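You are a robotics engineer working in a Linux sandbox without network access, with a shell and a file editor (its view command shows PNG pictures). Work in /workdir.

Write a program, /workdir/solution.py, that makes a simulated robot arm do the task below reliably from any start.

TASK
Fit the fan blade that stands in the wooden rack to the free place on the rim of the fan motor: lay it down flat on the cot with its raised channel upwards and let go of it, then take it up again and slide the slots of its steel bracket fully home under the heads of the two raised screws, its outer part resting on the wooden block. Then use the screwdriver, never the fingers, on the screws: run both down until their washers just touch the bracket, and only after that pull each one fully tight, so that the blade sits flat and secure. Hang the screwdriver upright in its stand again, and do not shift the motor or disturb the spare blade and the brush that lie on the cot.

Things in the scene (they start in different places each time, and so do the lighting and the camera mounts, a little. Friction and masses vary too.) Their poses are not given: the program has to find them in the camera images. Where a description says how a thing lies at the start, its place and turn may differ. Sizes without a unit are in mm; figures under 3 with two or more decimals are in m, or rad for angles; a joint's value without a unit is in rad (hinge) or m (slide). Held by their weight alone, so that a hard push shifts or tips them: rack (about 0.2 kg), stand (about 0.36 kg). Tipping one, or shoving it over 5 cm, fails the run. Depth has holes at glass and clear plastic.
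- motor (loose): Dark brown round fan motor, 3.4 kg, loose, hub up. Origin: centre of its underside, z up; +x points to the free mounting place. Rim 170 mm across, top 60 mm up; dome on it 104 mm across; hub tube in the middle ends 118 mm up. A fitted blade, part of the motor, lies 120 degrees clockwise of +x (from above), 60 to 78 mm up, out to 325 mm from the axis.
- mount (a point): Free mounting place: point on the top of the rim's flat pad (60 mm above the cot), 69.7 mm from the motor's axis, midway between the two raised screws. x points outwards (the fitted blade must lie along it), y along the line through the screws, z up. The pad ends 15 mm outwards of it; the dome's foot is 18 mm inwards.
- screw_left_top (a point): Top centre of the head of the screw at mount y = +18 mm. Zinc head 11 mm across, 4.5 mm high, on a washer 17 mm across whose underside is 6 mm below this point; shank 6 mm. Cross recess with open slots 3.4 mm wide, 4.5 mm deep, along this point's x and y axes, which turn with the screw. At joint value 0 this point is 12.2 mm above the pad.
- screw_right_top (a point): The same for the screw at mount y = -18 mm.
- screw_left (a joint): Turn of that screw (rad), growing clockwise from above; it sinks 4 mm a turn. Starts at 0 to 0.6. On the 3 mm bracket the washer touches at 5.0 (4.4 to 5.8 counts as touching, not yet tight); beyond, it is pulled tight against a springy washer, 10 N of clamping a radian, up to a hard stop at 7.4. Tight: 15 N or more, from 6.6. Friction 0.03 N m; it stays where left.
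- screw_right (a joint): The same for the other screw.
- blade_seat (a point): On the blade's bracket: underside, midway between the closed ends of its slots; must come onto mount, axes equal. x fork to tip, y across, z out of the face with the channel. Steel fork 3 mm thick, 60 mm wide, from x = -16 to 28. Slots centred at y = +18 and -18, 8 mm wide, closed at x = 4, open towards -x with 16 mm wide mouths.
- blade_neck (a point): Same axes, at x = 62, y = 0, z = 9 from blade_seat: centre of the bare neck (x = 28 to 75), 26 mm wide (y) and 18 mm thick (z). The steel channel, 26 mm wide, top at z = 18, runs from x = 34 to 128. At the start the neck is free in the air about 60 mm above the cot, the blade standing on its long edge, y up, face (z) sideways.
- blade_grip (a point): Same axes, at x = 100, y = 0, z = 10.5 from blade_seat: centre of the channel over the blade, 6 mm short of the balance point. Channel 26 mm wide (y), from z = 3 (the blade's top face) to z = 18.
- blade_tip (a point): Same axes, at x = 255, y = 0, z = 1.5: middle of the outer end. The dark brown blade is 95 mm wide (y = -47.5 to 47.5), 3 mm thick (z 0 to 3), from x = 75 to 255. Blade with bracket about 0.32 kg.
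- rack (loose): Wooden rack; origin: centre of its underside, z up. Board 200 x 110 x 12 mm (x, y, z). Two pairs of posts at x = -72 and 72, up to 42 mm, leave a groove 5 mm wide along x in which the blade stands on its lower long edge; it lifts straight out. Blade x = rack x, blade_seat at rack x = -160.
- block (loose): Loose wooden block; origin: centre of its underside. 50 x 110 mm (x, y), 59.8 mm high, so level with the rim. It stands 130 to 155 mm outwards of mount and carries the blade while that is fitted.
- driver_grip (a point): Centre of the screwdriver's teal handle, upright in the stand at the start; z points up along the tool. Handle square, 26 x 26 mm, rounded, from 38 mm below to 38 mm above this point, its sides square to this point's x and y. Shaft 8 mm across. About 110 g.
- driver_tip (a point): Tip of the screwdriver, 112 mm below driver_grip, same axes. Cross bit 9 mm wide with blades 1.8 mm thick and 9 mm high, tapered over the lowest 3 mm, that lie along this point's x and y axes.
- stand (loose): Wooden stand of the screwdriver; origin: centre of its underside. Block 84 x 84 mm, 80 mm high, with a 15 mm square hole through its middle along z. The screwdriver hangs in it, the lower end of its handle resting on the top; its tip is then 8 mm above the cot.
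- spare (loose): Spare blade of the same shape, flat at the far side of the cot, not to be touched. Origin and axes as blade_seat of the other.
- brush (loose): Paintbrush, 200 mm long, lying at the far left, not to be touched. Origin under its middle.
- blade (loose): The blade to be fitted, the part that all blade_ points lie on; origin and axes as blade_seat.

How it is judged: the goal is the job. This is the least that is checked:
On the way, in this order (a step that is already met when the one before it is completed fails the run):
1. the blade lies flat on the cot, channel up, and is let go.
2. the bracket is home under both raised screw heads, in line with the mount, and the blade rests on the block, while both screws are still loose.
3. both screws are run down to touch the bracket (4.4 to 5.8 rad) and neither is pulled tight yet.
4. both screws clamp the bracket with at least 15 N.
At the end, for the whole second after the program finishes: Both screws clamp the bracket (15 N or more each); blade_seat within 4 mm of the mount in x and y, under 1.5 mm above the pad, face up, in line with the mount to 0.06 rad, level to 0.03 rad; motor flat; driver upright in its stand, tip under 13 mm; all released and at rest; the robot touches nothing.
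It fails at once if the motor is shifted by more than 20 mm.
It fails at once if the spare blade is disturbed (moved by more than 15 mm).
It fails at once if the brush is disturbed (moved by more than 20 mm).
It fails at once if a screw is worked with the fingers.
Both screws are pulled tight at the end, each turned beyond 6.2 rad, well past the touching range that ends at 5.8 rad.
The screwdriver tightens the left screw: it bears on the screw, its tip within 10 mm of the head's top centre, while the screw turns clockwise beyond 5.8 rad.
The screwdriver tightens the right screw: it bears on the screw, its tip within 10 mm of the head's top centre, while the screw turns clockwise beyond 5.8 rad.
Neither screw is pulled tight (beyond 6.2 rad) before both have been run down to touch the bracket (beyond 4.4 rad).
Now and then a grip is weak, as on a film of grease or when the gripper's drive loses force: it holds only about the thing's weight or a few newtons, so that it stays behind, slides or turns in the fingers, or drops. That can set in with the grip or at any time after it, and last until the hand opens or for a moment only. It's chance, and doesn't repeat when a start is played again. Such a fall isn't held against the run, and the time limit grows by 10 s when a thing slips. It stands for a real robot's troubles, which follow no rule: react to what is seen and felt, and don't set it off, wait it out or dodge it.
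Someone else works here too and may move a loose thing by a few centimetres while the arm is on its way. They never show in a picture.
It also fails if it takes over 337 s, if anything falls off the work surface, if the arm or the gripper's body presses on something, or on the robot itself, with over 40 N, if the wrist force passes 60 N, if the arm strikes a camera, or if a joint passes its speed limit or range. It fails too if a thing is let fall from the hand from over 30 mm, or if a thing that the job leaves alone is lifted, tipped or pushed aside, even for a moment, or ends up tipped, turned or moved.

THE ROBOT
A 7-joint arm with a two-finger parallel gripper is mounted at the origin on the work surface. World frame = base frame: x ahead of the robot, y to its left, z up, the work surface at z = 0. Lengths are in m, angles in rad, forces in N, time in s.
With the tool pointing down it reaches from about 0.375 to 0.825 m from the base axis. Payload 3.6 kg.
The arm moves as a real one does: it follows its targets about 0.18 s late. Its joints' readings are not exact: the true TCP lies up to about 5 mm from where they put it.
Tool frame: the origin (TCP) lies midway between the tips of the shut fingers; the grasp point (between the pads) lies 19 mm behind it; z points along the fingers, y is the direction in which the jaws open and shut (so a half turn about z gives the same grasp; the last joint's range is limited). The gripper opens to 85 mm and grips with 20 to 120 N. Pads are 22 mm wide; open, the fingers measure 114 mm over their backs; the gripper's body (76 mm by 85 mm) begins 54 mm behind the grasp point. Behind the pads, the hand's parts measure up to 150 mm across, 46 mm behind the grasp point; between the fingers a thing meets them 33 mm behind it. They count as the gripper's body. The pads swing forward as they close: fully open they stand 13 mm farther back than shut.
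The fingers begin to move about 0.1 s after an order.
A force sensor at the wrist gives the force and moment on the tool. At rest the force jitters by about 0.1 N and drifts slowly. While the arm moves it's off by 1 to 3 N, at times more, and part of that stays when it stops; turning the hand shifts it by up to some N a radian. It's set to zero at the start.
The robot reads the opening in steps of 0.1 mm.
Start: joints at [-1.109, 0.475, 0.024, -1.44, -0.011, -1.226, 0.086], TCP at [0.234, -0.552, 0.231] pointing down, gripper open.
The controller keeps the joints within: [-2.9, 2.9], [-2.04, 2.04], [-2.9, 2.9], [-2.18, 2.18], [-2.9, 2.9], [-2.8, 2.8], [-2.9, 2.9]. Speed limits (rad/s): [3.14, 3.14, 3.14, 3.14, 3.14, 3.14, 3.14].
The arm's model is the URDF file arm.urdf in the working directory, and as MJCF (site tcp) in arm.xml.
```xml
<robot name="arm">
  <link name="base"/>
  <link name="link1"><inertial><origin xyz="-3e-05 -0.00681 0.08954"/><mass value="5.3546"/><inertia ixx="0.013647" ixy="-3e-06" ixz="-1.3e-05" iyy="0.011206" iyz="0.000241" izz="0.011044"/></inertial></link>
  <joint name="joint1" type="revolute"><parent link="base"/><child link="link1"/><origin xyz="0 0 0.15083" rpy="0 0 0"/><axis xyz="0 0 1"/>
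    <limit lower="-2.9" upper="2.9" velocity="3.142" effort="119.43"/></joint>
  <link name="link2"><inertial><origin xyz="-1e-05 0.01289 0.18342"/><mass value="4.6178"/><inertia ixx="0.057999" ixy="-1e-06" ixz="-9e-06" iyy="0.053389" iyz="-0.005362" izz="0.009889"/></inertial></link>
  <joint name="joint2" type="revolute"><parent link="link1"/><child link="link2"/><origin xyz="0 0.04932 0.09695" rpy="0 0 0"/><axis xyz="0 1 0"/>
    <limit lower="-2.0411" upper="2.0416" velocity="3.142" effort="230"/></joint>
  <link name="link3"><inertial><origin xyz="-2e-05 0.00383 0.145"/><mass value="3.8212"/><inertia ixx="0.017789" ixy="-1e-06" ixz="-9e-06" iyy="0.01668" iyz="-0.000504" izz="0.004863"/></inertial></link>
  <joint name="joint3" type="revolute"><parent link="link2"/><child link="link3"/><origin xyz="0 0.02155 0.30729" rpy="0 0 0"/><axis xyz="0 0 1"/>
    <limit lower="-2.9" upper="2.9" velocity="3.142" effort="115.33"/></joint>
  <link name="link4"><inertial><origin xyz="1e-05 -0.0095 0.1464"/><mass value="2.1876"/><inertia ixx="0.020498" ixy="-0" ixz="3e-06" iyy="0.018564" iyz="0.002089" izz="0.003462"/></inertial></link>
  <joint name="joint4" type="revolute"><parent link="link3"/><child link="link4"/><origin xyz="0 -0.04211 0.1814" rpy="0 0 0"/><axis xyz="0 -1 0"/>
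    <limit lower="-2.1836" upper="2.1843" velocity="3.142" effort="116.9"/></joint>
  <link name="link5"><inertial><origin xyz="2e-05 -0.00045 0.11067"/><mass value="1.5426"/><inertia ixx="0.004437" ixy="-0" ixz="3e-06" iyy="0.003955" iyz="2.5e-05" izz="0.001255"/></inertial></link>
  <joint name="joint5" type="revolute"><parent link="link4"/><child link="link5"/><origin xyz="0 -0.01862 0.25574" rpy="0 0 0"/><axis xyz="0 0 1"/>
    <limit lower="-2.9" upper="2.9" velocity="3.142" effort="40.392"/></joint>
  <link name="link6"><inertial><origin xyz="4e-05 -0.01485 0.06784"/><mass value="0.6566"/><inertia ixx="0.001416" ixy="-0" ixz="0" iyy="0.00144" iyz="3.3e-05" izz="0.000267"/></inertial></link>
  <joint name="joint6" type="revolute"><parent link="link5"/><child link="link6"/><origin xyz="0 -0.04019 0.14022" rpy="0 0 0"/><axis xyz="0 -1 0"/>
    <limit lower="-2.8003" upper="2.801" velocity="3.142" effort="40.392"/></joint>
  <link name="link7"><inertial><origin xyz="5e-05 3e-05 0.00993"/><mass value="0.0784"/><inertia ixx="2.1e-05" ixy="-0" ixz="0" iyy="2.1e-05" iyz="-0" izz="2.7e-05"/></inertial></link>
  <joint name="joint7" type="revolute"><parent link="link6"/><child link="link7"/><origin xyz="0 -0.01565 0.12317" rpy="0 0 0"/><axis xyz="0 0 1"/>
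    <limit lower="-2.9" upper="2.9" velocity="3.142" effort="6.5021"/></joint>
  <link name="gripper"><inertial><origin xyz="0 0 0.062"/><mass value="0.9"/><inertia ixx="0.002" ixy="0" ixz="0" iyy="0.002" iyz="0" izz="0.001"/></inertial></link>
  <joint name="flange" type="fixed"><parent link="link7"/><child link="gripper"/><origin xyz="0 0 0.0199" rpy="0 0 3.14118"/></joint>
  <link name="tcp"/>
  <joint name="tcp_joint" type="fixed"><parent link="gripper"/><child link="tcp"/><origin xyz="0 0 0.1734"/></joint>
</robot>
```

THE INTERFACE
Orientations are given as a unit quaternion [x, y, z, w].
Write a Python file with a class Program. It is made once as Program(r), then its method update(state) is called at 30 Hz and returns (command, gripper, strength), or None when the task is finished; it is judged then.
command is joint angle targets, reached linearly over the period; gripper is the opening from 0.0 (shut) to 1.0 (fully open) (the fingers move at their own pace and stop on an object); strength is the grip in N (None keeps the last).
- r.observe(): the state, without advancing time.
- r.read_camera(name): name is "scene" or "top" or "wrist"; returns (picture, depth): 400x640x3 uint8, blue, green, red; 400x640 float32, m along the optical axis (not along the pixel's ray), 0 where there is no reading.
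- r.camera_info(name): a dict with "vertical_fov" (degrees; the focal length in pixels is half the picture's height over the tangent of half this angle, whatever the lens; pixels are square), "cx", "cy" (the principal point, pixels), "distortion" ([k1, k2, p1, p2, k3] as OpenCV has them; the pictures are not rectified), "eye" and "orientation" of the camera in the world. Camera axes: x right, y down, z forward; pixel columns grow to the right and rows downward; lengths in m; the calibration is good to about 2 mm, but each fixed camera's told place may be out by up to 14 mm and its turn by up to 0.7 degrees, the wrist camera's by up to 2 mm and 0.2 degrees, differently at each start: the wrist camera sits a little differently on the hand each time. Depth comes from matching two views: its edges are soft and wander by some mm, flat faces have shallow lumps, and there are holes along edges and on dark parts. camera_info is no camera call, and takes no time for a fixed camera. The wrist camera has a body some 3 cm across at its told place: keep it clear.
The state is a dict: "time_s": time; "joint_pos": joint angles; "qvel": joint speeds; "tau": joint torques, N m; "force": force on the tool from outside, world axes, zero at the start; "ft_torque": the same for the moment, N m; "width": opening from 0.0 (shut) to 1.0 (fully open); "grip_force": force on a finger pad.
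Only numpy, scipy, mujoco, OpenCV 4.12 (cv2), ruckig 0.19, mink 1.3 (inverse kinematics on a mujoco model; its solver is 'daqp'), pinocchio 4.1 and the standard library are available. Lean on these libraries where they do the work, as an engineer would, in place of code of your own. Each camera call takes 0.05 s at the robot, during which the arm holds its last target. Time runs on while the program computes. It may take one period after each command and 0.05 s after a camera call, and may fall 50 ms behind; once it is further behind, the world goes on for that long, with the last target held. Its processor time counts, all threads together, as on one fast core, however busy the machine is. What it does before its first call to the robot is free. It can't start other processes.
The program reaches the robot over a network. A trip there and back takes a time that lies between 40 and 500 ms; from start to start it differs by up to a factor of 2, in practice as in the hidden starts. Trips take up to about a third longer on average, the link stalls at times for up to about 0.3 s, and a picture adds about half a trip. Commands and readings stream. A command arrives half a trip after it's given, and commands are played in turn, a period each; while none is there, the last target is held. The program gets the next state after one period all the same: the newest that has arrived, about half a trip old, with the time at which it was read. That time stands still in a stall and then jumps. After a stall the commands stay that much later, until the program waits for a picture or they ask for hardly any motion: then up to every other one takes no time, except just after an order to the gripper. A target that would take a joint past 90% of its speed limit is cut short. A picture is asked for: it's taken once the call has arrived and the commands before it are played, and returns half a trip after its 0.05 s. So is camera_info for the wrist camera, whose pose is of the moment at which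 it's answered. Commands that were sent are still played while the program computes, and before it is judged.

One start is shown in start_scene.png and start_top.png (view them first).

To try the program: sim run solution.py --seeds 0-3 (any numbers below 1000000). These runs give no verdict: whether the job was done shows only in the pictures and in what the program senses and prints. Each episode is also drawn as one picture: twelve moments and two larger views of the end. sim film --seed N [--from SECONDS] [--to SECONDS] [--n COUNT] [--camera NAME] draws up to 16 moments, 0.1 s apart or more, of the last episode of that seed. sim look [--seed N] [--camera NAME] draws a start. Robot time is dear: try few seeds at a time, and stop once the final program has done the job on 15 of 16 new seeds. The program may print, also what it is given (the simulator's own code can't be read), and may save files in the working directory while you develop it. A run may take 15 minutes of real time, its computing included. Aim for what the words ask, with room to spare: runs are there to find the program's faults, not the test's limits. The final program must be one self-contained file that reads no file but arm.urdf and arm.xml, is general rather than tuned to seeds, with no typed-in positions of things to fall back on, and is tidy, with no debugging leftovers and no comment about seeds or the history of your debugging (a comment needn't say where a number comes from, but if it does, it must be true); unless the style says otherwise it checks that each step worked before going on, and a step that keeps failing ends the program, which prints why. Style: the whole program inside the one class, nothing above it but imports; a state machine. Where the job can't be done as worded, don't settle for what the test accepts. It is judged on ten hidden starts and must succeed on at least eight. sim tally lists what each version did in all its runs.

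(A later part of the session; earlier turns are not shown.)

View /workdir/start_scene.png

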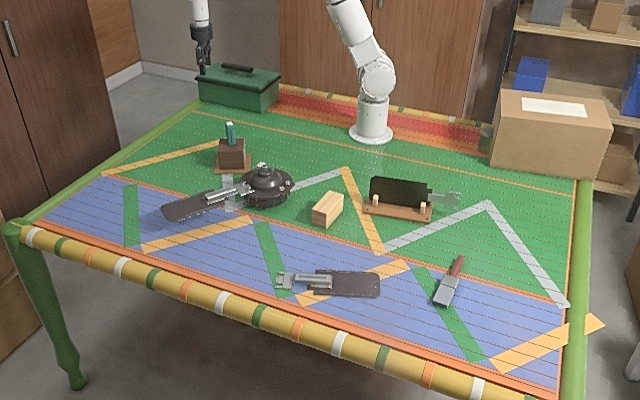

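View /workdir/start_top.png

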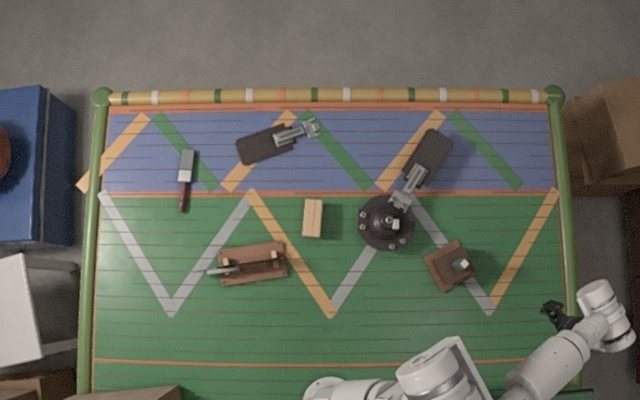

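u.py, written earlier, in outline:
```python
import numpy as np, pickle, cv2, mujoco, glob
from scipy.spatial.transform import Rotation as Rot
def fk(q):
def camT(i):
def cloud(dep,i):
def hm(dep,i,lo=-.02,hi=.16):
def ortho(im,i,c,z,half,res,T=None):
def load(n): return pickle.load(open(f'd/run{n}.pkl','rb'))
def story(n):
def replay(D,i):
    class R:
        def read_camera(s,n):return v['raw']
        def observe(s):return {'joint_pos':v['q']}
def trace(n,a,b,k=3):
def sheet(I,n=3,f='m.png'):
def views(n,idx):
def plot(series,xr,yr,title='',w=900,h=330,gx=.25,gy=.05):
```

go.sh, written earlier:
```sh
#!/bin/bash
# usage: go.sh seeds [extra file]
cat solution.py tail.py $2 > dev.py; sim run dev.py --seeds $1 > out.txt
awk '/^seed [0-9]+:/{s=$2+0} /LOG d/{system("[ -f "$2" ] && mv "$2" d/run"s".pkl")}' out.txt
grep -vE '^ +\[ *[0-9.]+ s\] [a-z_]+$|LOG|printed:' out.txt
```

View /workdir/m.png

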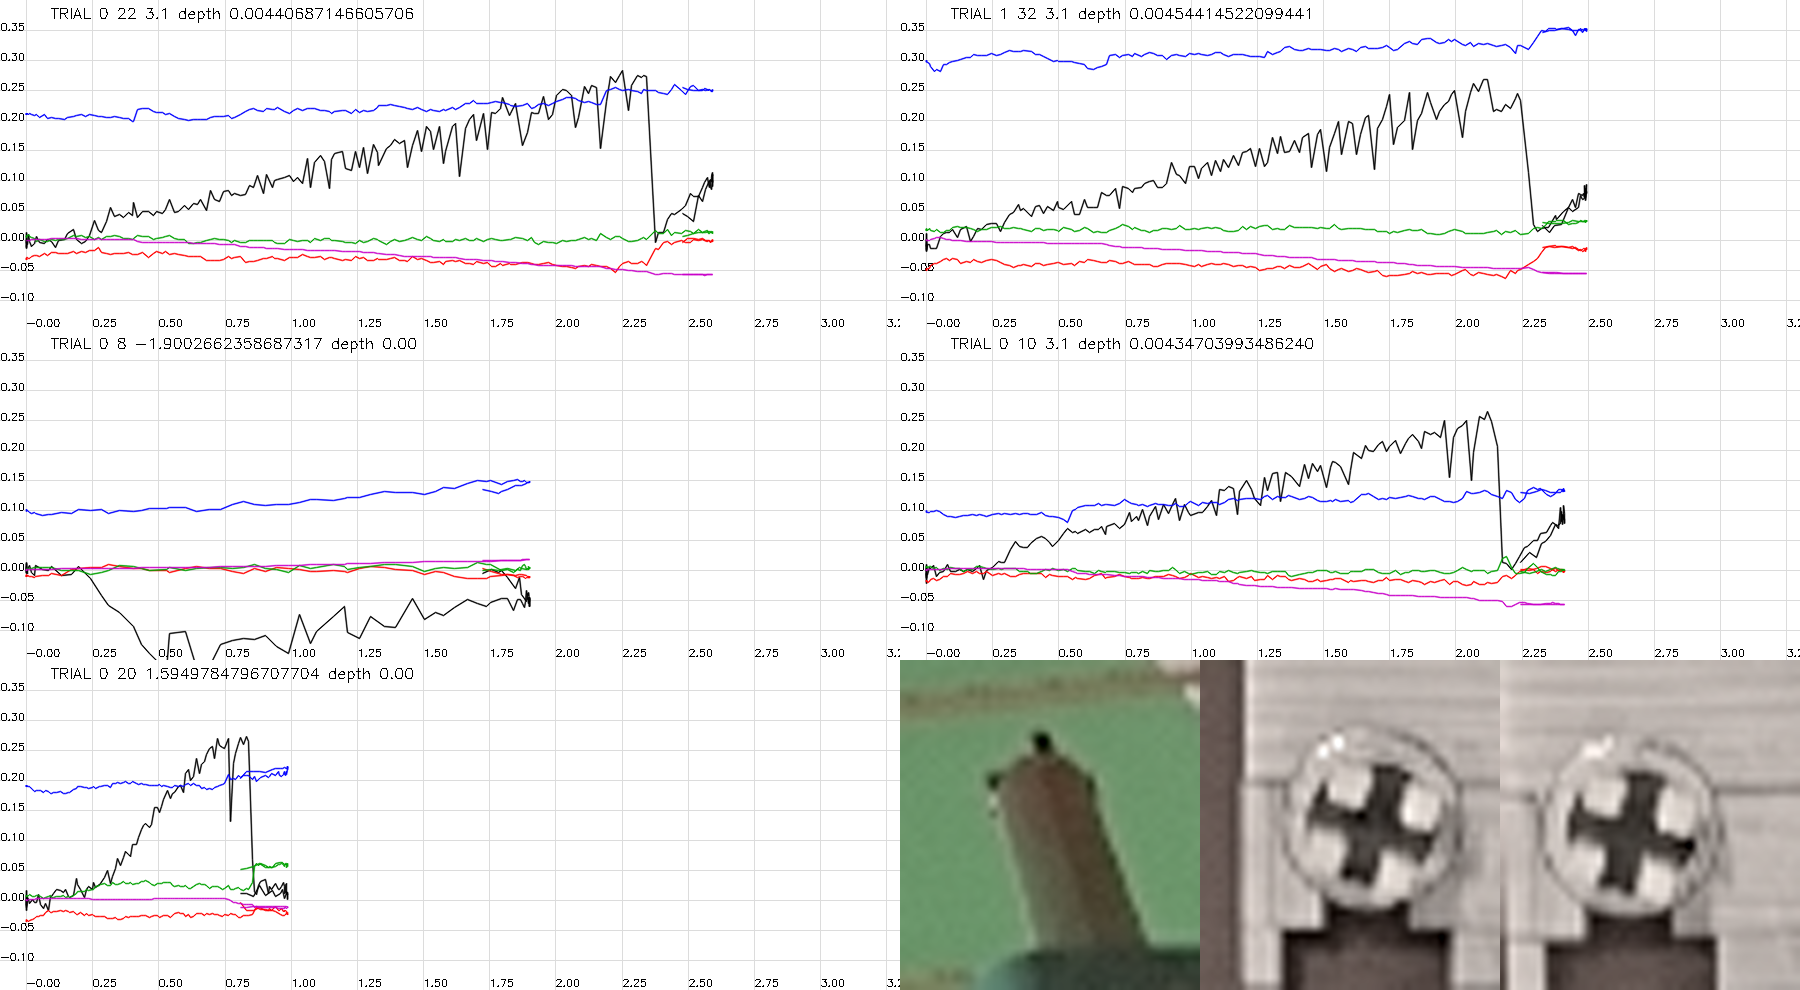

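```bash
cd /workdir; cat > x1.py <<'E'
P1=Program
class Program(P1):
    def twist(self,a,rate,acc):
        q=self.command.copy()
        for s in self.profile(rate/abs(a),acc/abs(a)):
            self.command=q+np.eye(7)[6]*a*s;yield
    def lin(self,a,rate):
        q=self.command.copy()
        for s in np.linspace(0,1,int(abs(a)/rate*30)+2)[1:]:
            self.command=q+np.eye(7)[6]*a*s;yield
    def state_turn_screw(self):
        index,goal=self.job
        if goal<6: return (yield from super().state_turn_screw())
        for idx,F,name,moves in TRIALS:
            top=self.screw_top(idx);top[2]+=max(self.turns[idx]-5,0)*.0004;bearing=np.arctan2(top[1],top[0]);cross=self.yaw_of(self.mount)-self.turns[idx]
            ideal=bearing+1;yaw=ideal+self.wrap(cross-ideal,np.pi/2);entry=self.hand_for_tip(top,yaw)
            yield from self.move(self.raised(entry,.015));yield from self.move(self.raised(entry,.002),.04);yield from self.tare()
            if F<0:
                yield from self.move(self.raised(entry,F),.005);yield from self.settle();touch=self.hand()
            else:
                touch=yield from self.feel(self.raised(entry,-.008),.003,2.5)
                yield from self.wait(.4)
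                if F>9: yield from self.rise(-(F-9)/5500,.006);yield from self.wait(.4)
            self.say(f'TRIAL {idx} {F} {name} depth {entry[2,3]-touch[2,3]:.5f} F {self.force()}')
            for a,r in moves: yield from self.lin(a,r)
            yield from self.wait(.3);yield from self.lin(-.6,2);yield from self.wait(.2)
            self.turns[idx]+=max(sum(a for a,r in moves)-.75,0)*.9;self.say(f'END')
            yield from self.rise(.024)
            yield from self.move(self.hand_for_tip(self.at(self.mount,z=.03),self.yaw_of(self.mount)))
            v=yield from self.look();self.find_screws(v);self.say(f'{self.turns} {self.mount[:2,3]}')
        return 'hang_driver'
E
cp x1.py x2.py; cat >> x2.py <<'E'
TRIALS=[(0,8,'fast',[(2.7,2.5)]),(1,-.004,'hover',[(2.1,1.)]),
(1,8,'ratchet',[(.72,2.5),(.001,.005)]+[(-.4,2.5),(.43,2.5),(.001,.005)]*8),
(0,-.004,'hoverslow',[(.6,1),(.35,.08)]),
(0,-.003,'hover3',[(1.,.5)]),
(0,44,'press',[(1.1,.5)]),
(1,20,'ratchet',[(.72,2.5),(.001,.005)]+[(-.7,2.5),(.74,2.5),(.001,.005)]*8),
]
E
./go.sh 0 x2.py; python3 -c "
from u import *
sheet(strokes(0),2)"
```

View /workdir/m.png

```text
seed 0: ran (224.13 s, 3.48 s of it while the program computed)
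  peaks (forces smoothed over 0.04 s; joint_speed as a share of its limit): {'wrist_N': 44.73, 'joint_speed': 0.82}
    [ 68.4 s] seat [ 0.1982 -0.6313 -0.0764] -0.007
    [ 89.9 s] tip [0.     0.     0.1077]
    [ 95.7 s] depth 4.48 [-0.2224  0.2153  2.525 ] stroke 4.9604759520454325
    [101.0 s] expect [5.05  0.387]
    [110.6 s] depth 4.65 [0.0153 0.1239 2.7218] stroke 4.980879949519766
    [116.0 s] expect [5.0338 5.05  ]
    [125.9 s] TRIAL 0 8 fast depth 0.00448 F [-1.1938  0.514   9.1801]
    [127.8 s] END
    [131.1 s] [6.5547 5.0403] [ 0.5697 -0.0757]
    [135.3 s] TRIAL 1 -0.004 hover depth 0.00373 F [-0.0594 -0.0579 -0.0475]
    [138.3 s] END
    [141.2 s] [6.5485 6.9546] [ 0.5686 -0.0755]
    [147.2 s] TRIAL 1 8 ratchet depth 0.00428 F [0.0201 0.8639 8.7861]
    [153.3 s] END
    [155.8 s] [6.5407 7.3552] [ 0.5685 -0.0754]
    [159.8 s] TRIAL 0 -0.004 hoverslow depth 0.00371 F [0.1996 0.1269 0.1085]
    [165.7 s] END
    [167.9 s] [6.5491 7.3673] [ 0.5686 -0.0756]
    [172.1 s] TRIAL 0 -0.003 hover3 depth 0.00274 F [-0.0305  0.1396  0.1311]
    [174.9 s] END
    [177.2 s] [6.5431 7.3654] [ 0.5686 -0.0756]
    [184.4 s] TRIAL 0 44 press depth 0.00449 F [-8.4801  2.7871 43.0574]
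    [187.5 s] END
    [189.8 s] [6.556  7.3567] [ 0.5641 -0.0755]
    [196.6 s] TRIAL 1 20 ratchet depth 0.00426 F [-0.9863  0.5004 17.0846]
    [204.6 s] END
    [207.5 s] [6.5537 7.7454] [ 0.5641 -0.0754]
    [222.1 s] done: blade fitted, both screws tight, screwdriver in its stand
seed 0 drawn, picture: /workdir/pics/film_9_0.png
1 run
```

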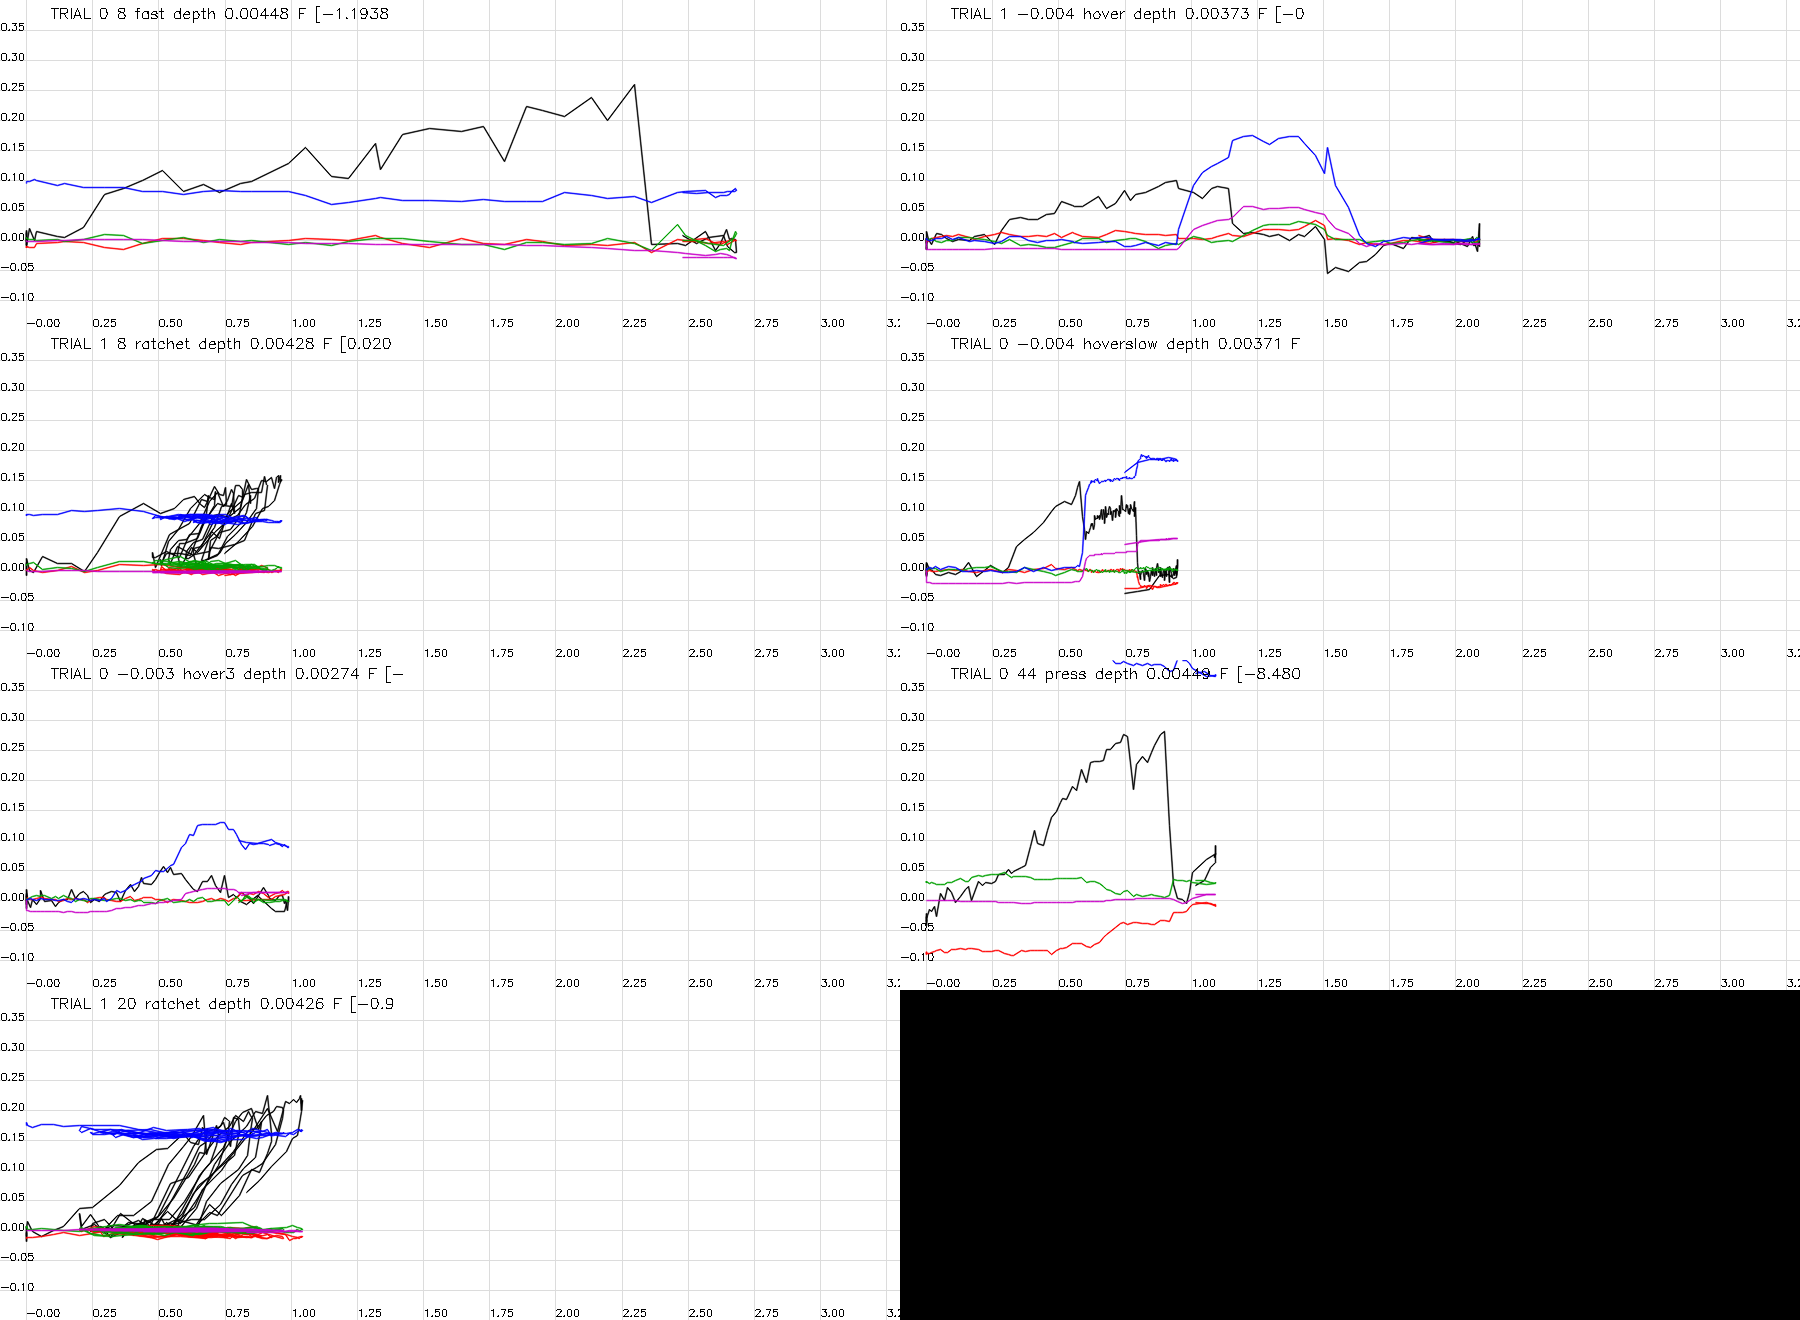

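```bash
cd /workdir; cp x1.py x2.py; cat >> x2.py <<'E'
TRIALS=[(0,20,'slow',[(3.1,.6)]),(1,20,'fast',[(3.1,1.5)])]
E
./go.sh 1-4 x2.py; python3 -c "
from u import *
I=[]
for s in (1,2,3,4):
    try:I+=strokes(s)
    except Exception as e:print(s,e)
sheet(I,2)"
```

View /workdir/m.png

```text
seed 1: ran (184.33 s, 2.68 s of it while the program computed)
  peaks (forces smoothed over 0.04 s; joint_speed as a share of its limit): {'wrist_N': 26.87, 'joint_speed': 0.58}
    [ 71.4 s] seat [-0.3286 -0.8524 -0.0031] -0.008
    [ 96.1 s] tip [0.     0.     0.1079]
    [101.2 s] depth 4.48 [-0.6943  0.2778  3.0186] stroke 4.22053088143354
    [106.0 s] expect [4.0044 0.587 ]
    [116.0 s] depth 4.47 [-0.0611 -0.0968  2.97  ] stroke 1.3874236405231108
    [118.6 s] expect [5.05   0.5845]
    [127.6 s] depth 4.57 [-0.0511  0.0459  2.5681] stroke 4.7829815291486595
    [132.7 s] expect [5.0336 5.05  ]
    [143.4 s] TRIAL 0 20 slow depth 0.00446 F [-4.2921  0.343  20.1915]
    [149.4 s] END
    [152.9 s] [6.4623 5.0424] [ 0.5717 -0.0015]
    [159.8 s] TRIAL 1 20 fast depth 0.00479 F [-2.2523  1.4216 18.4394]
    [162.7 s] END
    [166.1 s] [6.4549 6.4538] [ 0.5696 -0.0016]
    [182.3 s] done: blade fitted, both screws tight, screwdriver in its stand
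seed 2: ran (182.78 s, 3.02 s of it while the program computed)
  peaks (forces smoothed over 0.04 s; joint_speed as a share of its limit): {'wrist_N': 25.71, 'joint_speed': 0.57}
    [ 67.3 s] seat [-0.8786 -1.4175 -0.095 ] 0.009
    [ 87.9 s] tip [0.     0.     0.1078]
    [ 92.9 s] depth 4.48 [-0.5223  0.2162  2.756 ] stroke 4.092197290347401
    [ 97.5 s] expect [3.8418 0.0679]
    [107.3 s] depth 4.49 [-0.1161  0.2275  2.7645] stroke 1.535655304273975
    [110.0 s] expect [5.05   0.0581]
    [118.2 s] depth 4.66 [-0.2747  0.1153  2.9339] stroke 4.109064729392332
    [122.8 s] expect [5.0429 3.8556]
    [132.5 s] depth 4.64 [-0.1085  0.2611  2.9225] stroke 1.5148243476578542
    [135.2 s] expect [5.0445 5.05  ]
    [144.6 s] TRIAL 0 20 slow depth 0.00450 F [-4.187   0.5274 20.6063]
    [150.7 s] END
    [154.1 s] [6.6155 5.0441] [ 0.5591 -0.0753]
    [160.5 s] TRIAL 1 20 fast depth 0.00459 F [-2.3732  0.3672 18.3194]
    [163.5 s] END
    [166.9 s] [6.6051 6.516 ] [ 0.5561 -0.0747]
    [180.9 s] done: blade fitted, both screws tight, screwdriver in its stand
seed 3: ran (178.47 s, 2.83 s of it while the program computed)
  peaks (forces smoothed over 0.04 s; joint_speed as a share of its limit): {'wrist_N': 25.13, 'joint_speed': 0.58}
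    [ 70.8 s] seat [-1.3314 -1.1666 -0.0482] -0.001
    [ 92.4 s] tip [0.     0.     0.1079]
    [ 97.4 s] depth 4.48 [-0.5495 -0.1794  2.7524] stroke 4.434839190861881
    [102.3 s] expect [4.1341 0.4315]
    [112.2 s] depth 4.49 [-0.0542  0.5398  2.7409] stroke 1.239878001178593
    [114.7 s] expect [5.05   0.4245]
    [123.8 s] depth 4.65 [-0.2923  0.0203  2.8763] stroke 4.939907990425598
    [129.1 s] expect [5.0373 5.05  ]
    [139.3 s] TRIAL 0 20 slow depth 0.00446 F [-4.2822  0.9778 21.2324]
    [145.4 s] END
    [148.8 s] [6.4253 5.0471] [ 0.5108 -0.1003]
    [155.4 s] TRIAL 1 20 fast depth 0.00463 F [-2.2034  0.5436 19.2362]
    [158.3 s] END
    [161.7 s] [6.4183 6.5139] [ 0.5073 -0.1001]
    [176.5 s] done: blade fitted, both screws tight, screwdriver in its stand
seed 4: ran (177.07 s, 2.67 s of it while the program computed)
  peaks (forces smoothed over 0.04 s; joint_speed as a share of its limit): {'wrist_N': 21.74, 'joint_speed': 0.57}
    [ 69.2 s] seat [-0.8971  0.4068 -0.0914] -0.011
    [ 90.9 s] tip [0.     0.     0.1079]
    [ 96.8 s] depth 4.46 [-0.0258 -0.006   2.6593] stroke 5.157062367081418
    [102.3 s] expect [5.05  0.141]
    [111.5 s] depth 4.64 [-0.1256 -0.0205  2.9945] stroke 4.075007216908536
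    [116.1 s] expect [5.0397 3.8952]
    [126.0 s] depth 4.60 [0.0732 0.3168 2.7939] stroke 1.4728020400001574
    [128.6 s] expect [5.0432 5.05  ]
    [138.0 s] TRIAL 0 20 slow depth 0.00446 F [-4.1091  0.7546 19.8118]
    [144.1 s] END
    [147.7 s] [6.4199 5.0425] [ 0.5655 -0.0812]
    [154.4 s] TRIAL 1 20 fast depth 0.00462 F [-2.2847  0.9096 18.4722]
    [157.3 s] END
    [160.7 s] [6.4181 6.4903] [ 0.5633 -0.0809]
    [175.1 s] done: blade fitted, both screws tight, screwdriver in its stand
seed 1 drawn, picture: /workdir/pics/film_13_1.png
seed 2 drawn, picture: /workdir/pics/film_13_2.png
seed 3 drawn, picture: /workdir/pics/film_13_3.png
seed 4 drawn, picture: /workdir/pics/film_13_4.png
4 run
```

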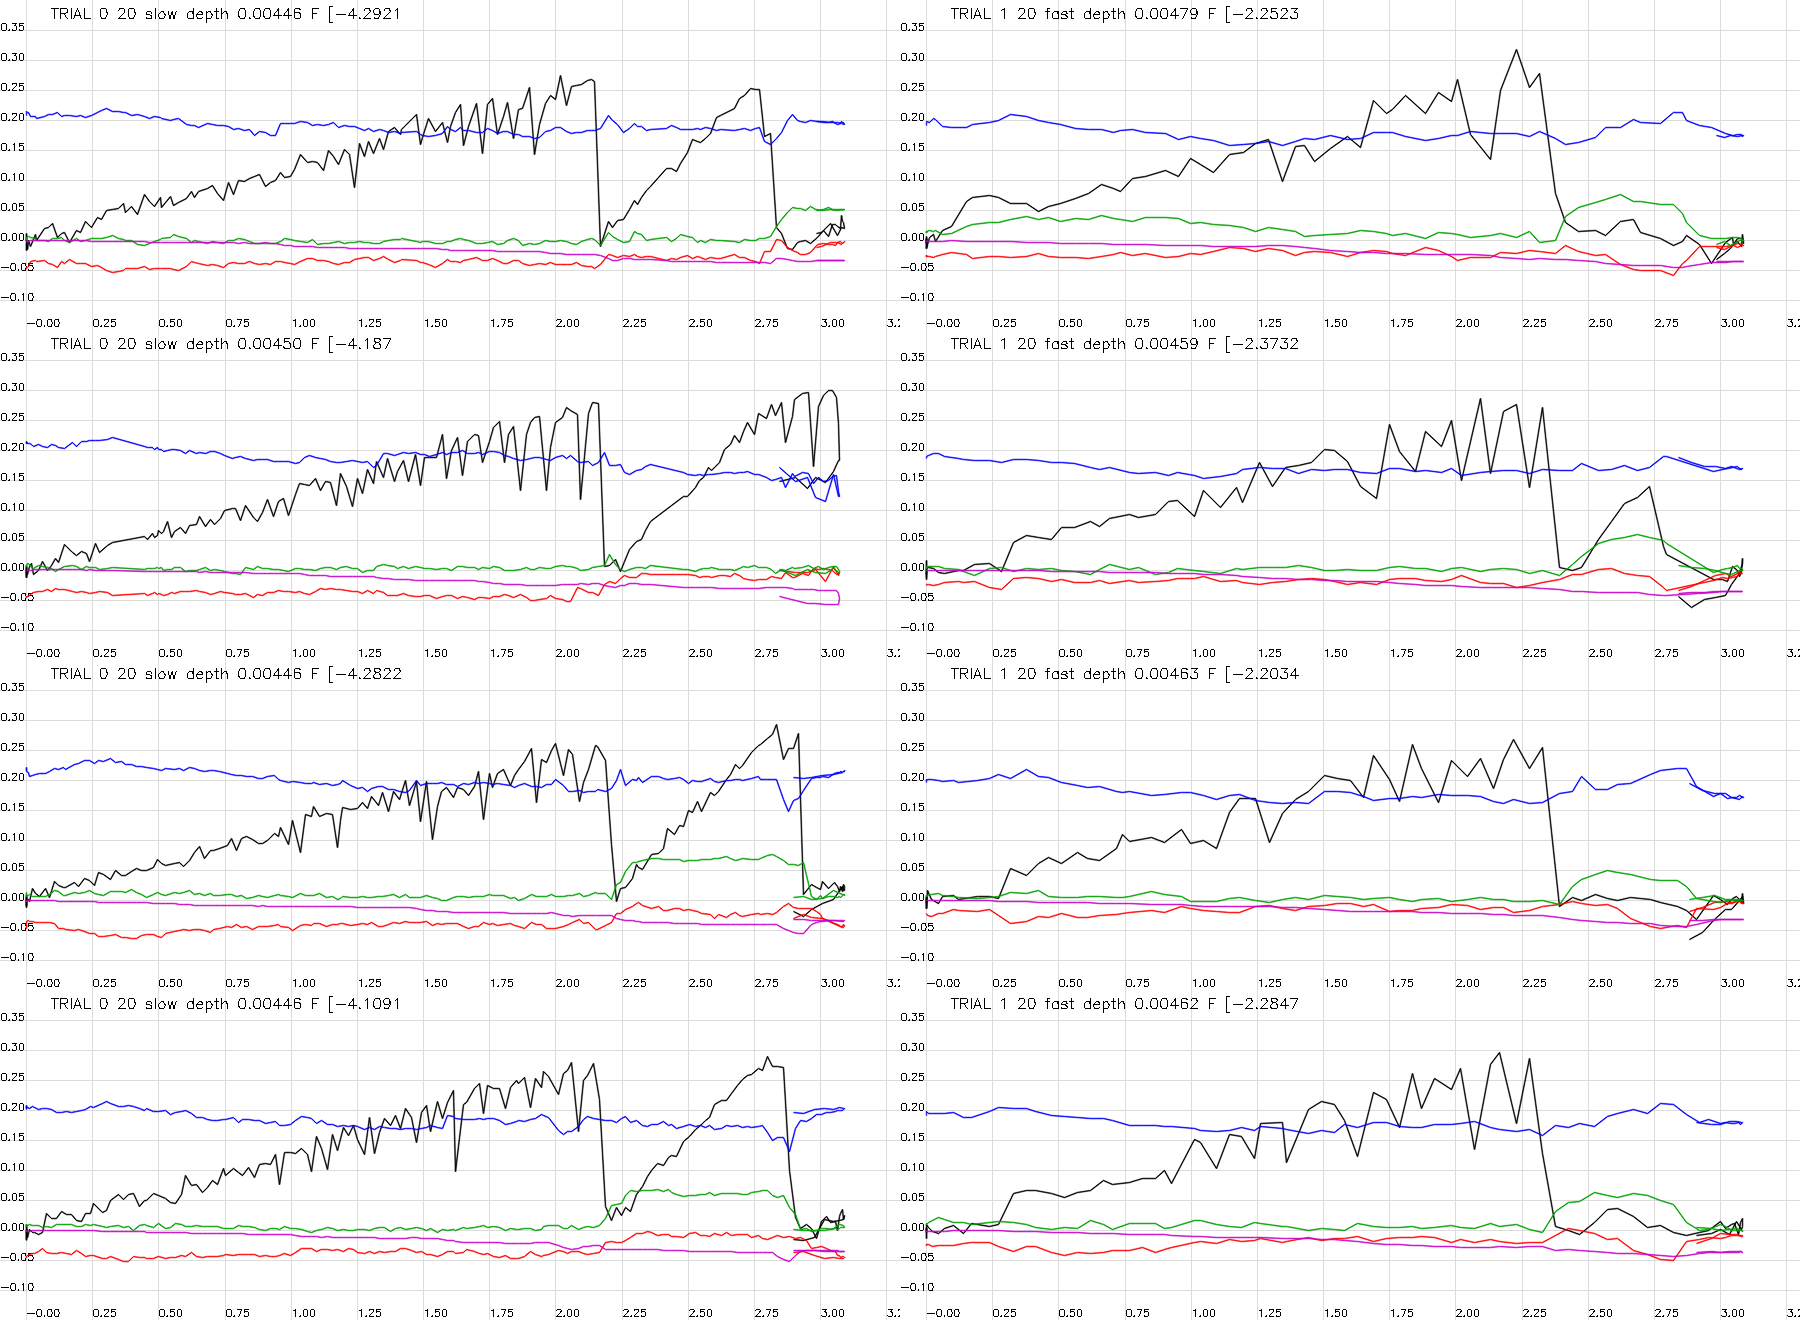

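```bash
cd /workdir; python3 -c "
from u import *
trace(2,148.2,149.1,1)"; for t in 146.0 147.0 147.6 148.1 148.45 148.8 149.2 149.7 151.0; do sim film --seed 2 --from $t --to $t --n 1 --camera wrist; done; python3 -c "
from u import *
import os
F=sorted(glob.glob('pics/part_*_2.png'),key=os.path.getmtime);I=[cv2.imread(f) for f in F];print([i.shape for i in I]);sheet(I)"
```

View /workdir/m.png

```text
148.22 [543.6 -69.8 166.9] [544.2 -70.  169.1] q7 1.217 0.871 [-4.1  0.3 17.3] [0.08 1.35 0.22] 25.3 62
148.25 [543.6 -69.8 166.9] [544.2 -70.  169.1] q7 1.237 0.891 [-4.4  0.3 17. ] [0.06 1.36 0.24] 25.3 62
148.29 [543.6 -69.8 166.9] [544.2 -70.  169.1] q7 1.256 0.916 [-3.9  0.4 16.7] [0.09 1.35 0.13] 25.3 62
148.33 [543.6 -69.8 166.9] [544.2 -70.  169.1] q7 1.276 0.940 [-4.4  0.6 16.8] [0.08 1.38 0.22] 25.3 62
148.36 [543.6 -69.8 166.9] [544.1 -70.  169.1] q7 1.296 0.955 [-4.9  0.3 16.9] [0.06 1.39 0.24] 25.3 62
148.38 [543.6 -69.8 166.9] [544.1 -70.  169.1] q7 1.316 0.970 [-5.   0.4 17.2] [0.07 1.45 0.25] 25.3 62
148.42 [543.6 -69.8 166.9] [544.1 -70.  169.1] q7 1.336 0.990 [-4.8  0.6 17.1] [0.06 1.48 0.25] 25.3 62
148.46 [543.6 -69.8 166.9] [544.1 -70.  169.1] q7 1.356 1.015 [-4.7  0.4 16.9] [0.07 1.47 0.13] 25.3 62
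148.48 [543.6 -69.8 166.9] [544.1 -70.  169.1] q7 1.376 1.030 [-4.1  0.4 16.8] [0.09 1.41 0.2 ] 25.3 62
148.52 [543.6 -69.8 166.9] [544.1 -70.  169.1] q7 1.396 1.050 [-4.6  0.7 17.1] [0.06 1.46 0.24] 25.3 62
148.56 [543.6 -69.8 166.9] [544.1 -70.  169.1] q7 1.415 1.074 [-4.9  0.8 17.5] [0.1  1.51 0.25] 25.3 62
148.58 [543.6 -69.8 166.9] [544.1 -70.  169.1] q7 1.435 1.089 [-5.3  0.6 17. ] [0.08 1.52 0.27] 25.3 62
148.61 [543.6 -69.8 166.9] [544.1 -70.  169.1] q7 1.455 1.104 [-5.2  0.6 17.6] [0.1  1.49 0.26] 25.3 62
148.66 [543.6 -69.8 166.9] [544.2 -70.  169.2] q7 1.475 1.134 [-2.9  0.2 16.6] [0.11 1.07 0.26] 25.3 62
148.68 [543.6 -69.8 166.9] [544.2 -69.9 169.2] q7 1.495 1.145 [-3.1 -0.1 16.4] [0.03 1.04 0.12] 25.3 62
148.72 [543.6 -69.8 166.9] [544.2 -69.9 169.2] q7 1.515 1.174 [-3.7  0.  16.6] [0.07 1.1  0.26] 25.3 62
148.75 [543.6 -69.8 166.9] [544.2 -69.9 169.2] q7 1.535 1.189 [-3.7  0.3 15.9] [0.06 1.15 0.28] 25.3 62
148.79 [543.6 -69.8 166.9] [544.2 -69.9 169.2] q7 1.555 1.213 [-4.3  0.5 16.4] [0.06 1.2  0.28] 25.3 62
148.82 [543.6 -69.8 166.9] [544.4 -69.5 169.1] q7 1.574 1.235 [-2.5  0.5 18.1] [0.11 0.71 0.01] 25.3 62
148.86 [543.6 -69.8 166.9] [544.6 -69.2 169.1] q7 1.594 1.255 [-2.   2.3 15.8] [0.76 0.45 0.01] 25.3 62
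148.89 [543.6 -69.8 166.9] [544.7 -68.6 169.1] q7 1.614 1.275 [-2.3  0.8 15.9] [0.29 0.54 0.02] 25.3 62
148.93 [543.6 -69.8 166.9] [544.9 -67.7 169.1] q7 1.634 1.295 [-1.5 -0.2 16. ] [ 0.08  0.41 -0.  ] 25.3 62
148.95 [543.6 -69.8 166.9] [545.1 -67.2 169.1] q7 1.654 1.310 [-1.1 -0.4 14.7] [-0.13  0.31  0.02] 25.3 62
148.98 [543.6 -69.8 166.9] [545.2 -66.8 169.2] q7 1.674 1.329 [-1.3 -0.2 14.4] [-0.11  0.32  0.04] 25.3 62
149.03 [543.6 -69.8 166.9] [545.3 -66.6 169.2] q7 1.694 1.354 [-1.4  0.2 15. ] [-0.1   0.4   0.05] 25.3 62
149.06 [543.6 -69.8 166.9] [545.3 -66.7 169.2] q7 1.714 1.374 [-0.7  0.2 15.2] [0.04 0.29 0.05] 25.3 62
149.08 [543.6 -69.8 166.9] [545.3 -66.8 169.1] q7 1.733 1.389 [-0.7  0.  15.6] [0.07 0.24 0.07] 25.3 62
picture: /workdir/pics/part_2_2.png
picture: /workdir/pics/part_3_2.png
picture: /workdir/pics/part_4_2.png
picture: /workdir/pics/part_5_2.png
picture: /workdir/pics/part_6_2.png
picture: /workdir/pics/part_7_2.png
picture: /workdir/pics/part_8_2.png
picture: /workdir/pics/part_9_2.png
picture: /workdir/pics/part_10_2.png
[(450, 1200, 3), (450, 1200, 3), (450, 1200, 3), (450, 1200, 3), (450, 1200, 3), (450, 1200, 3), (450, 1200, 3), (450, 1200, 3), (450, 1200, 3)]
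```

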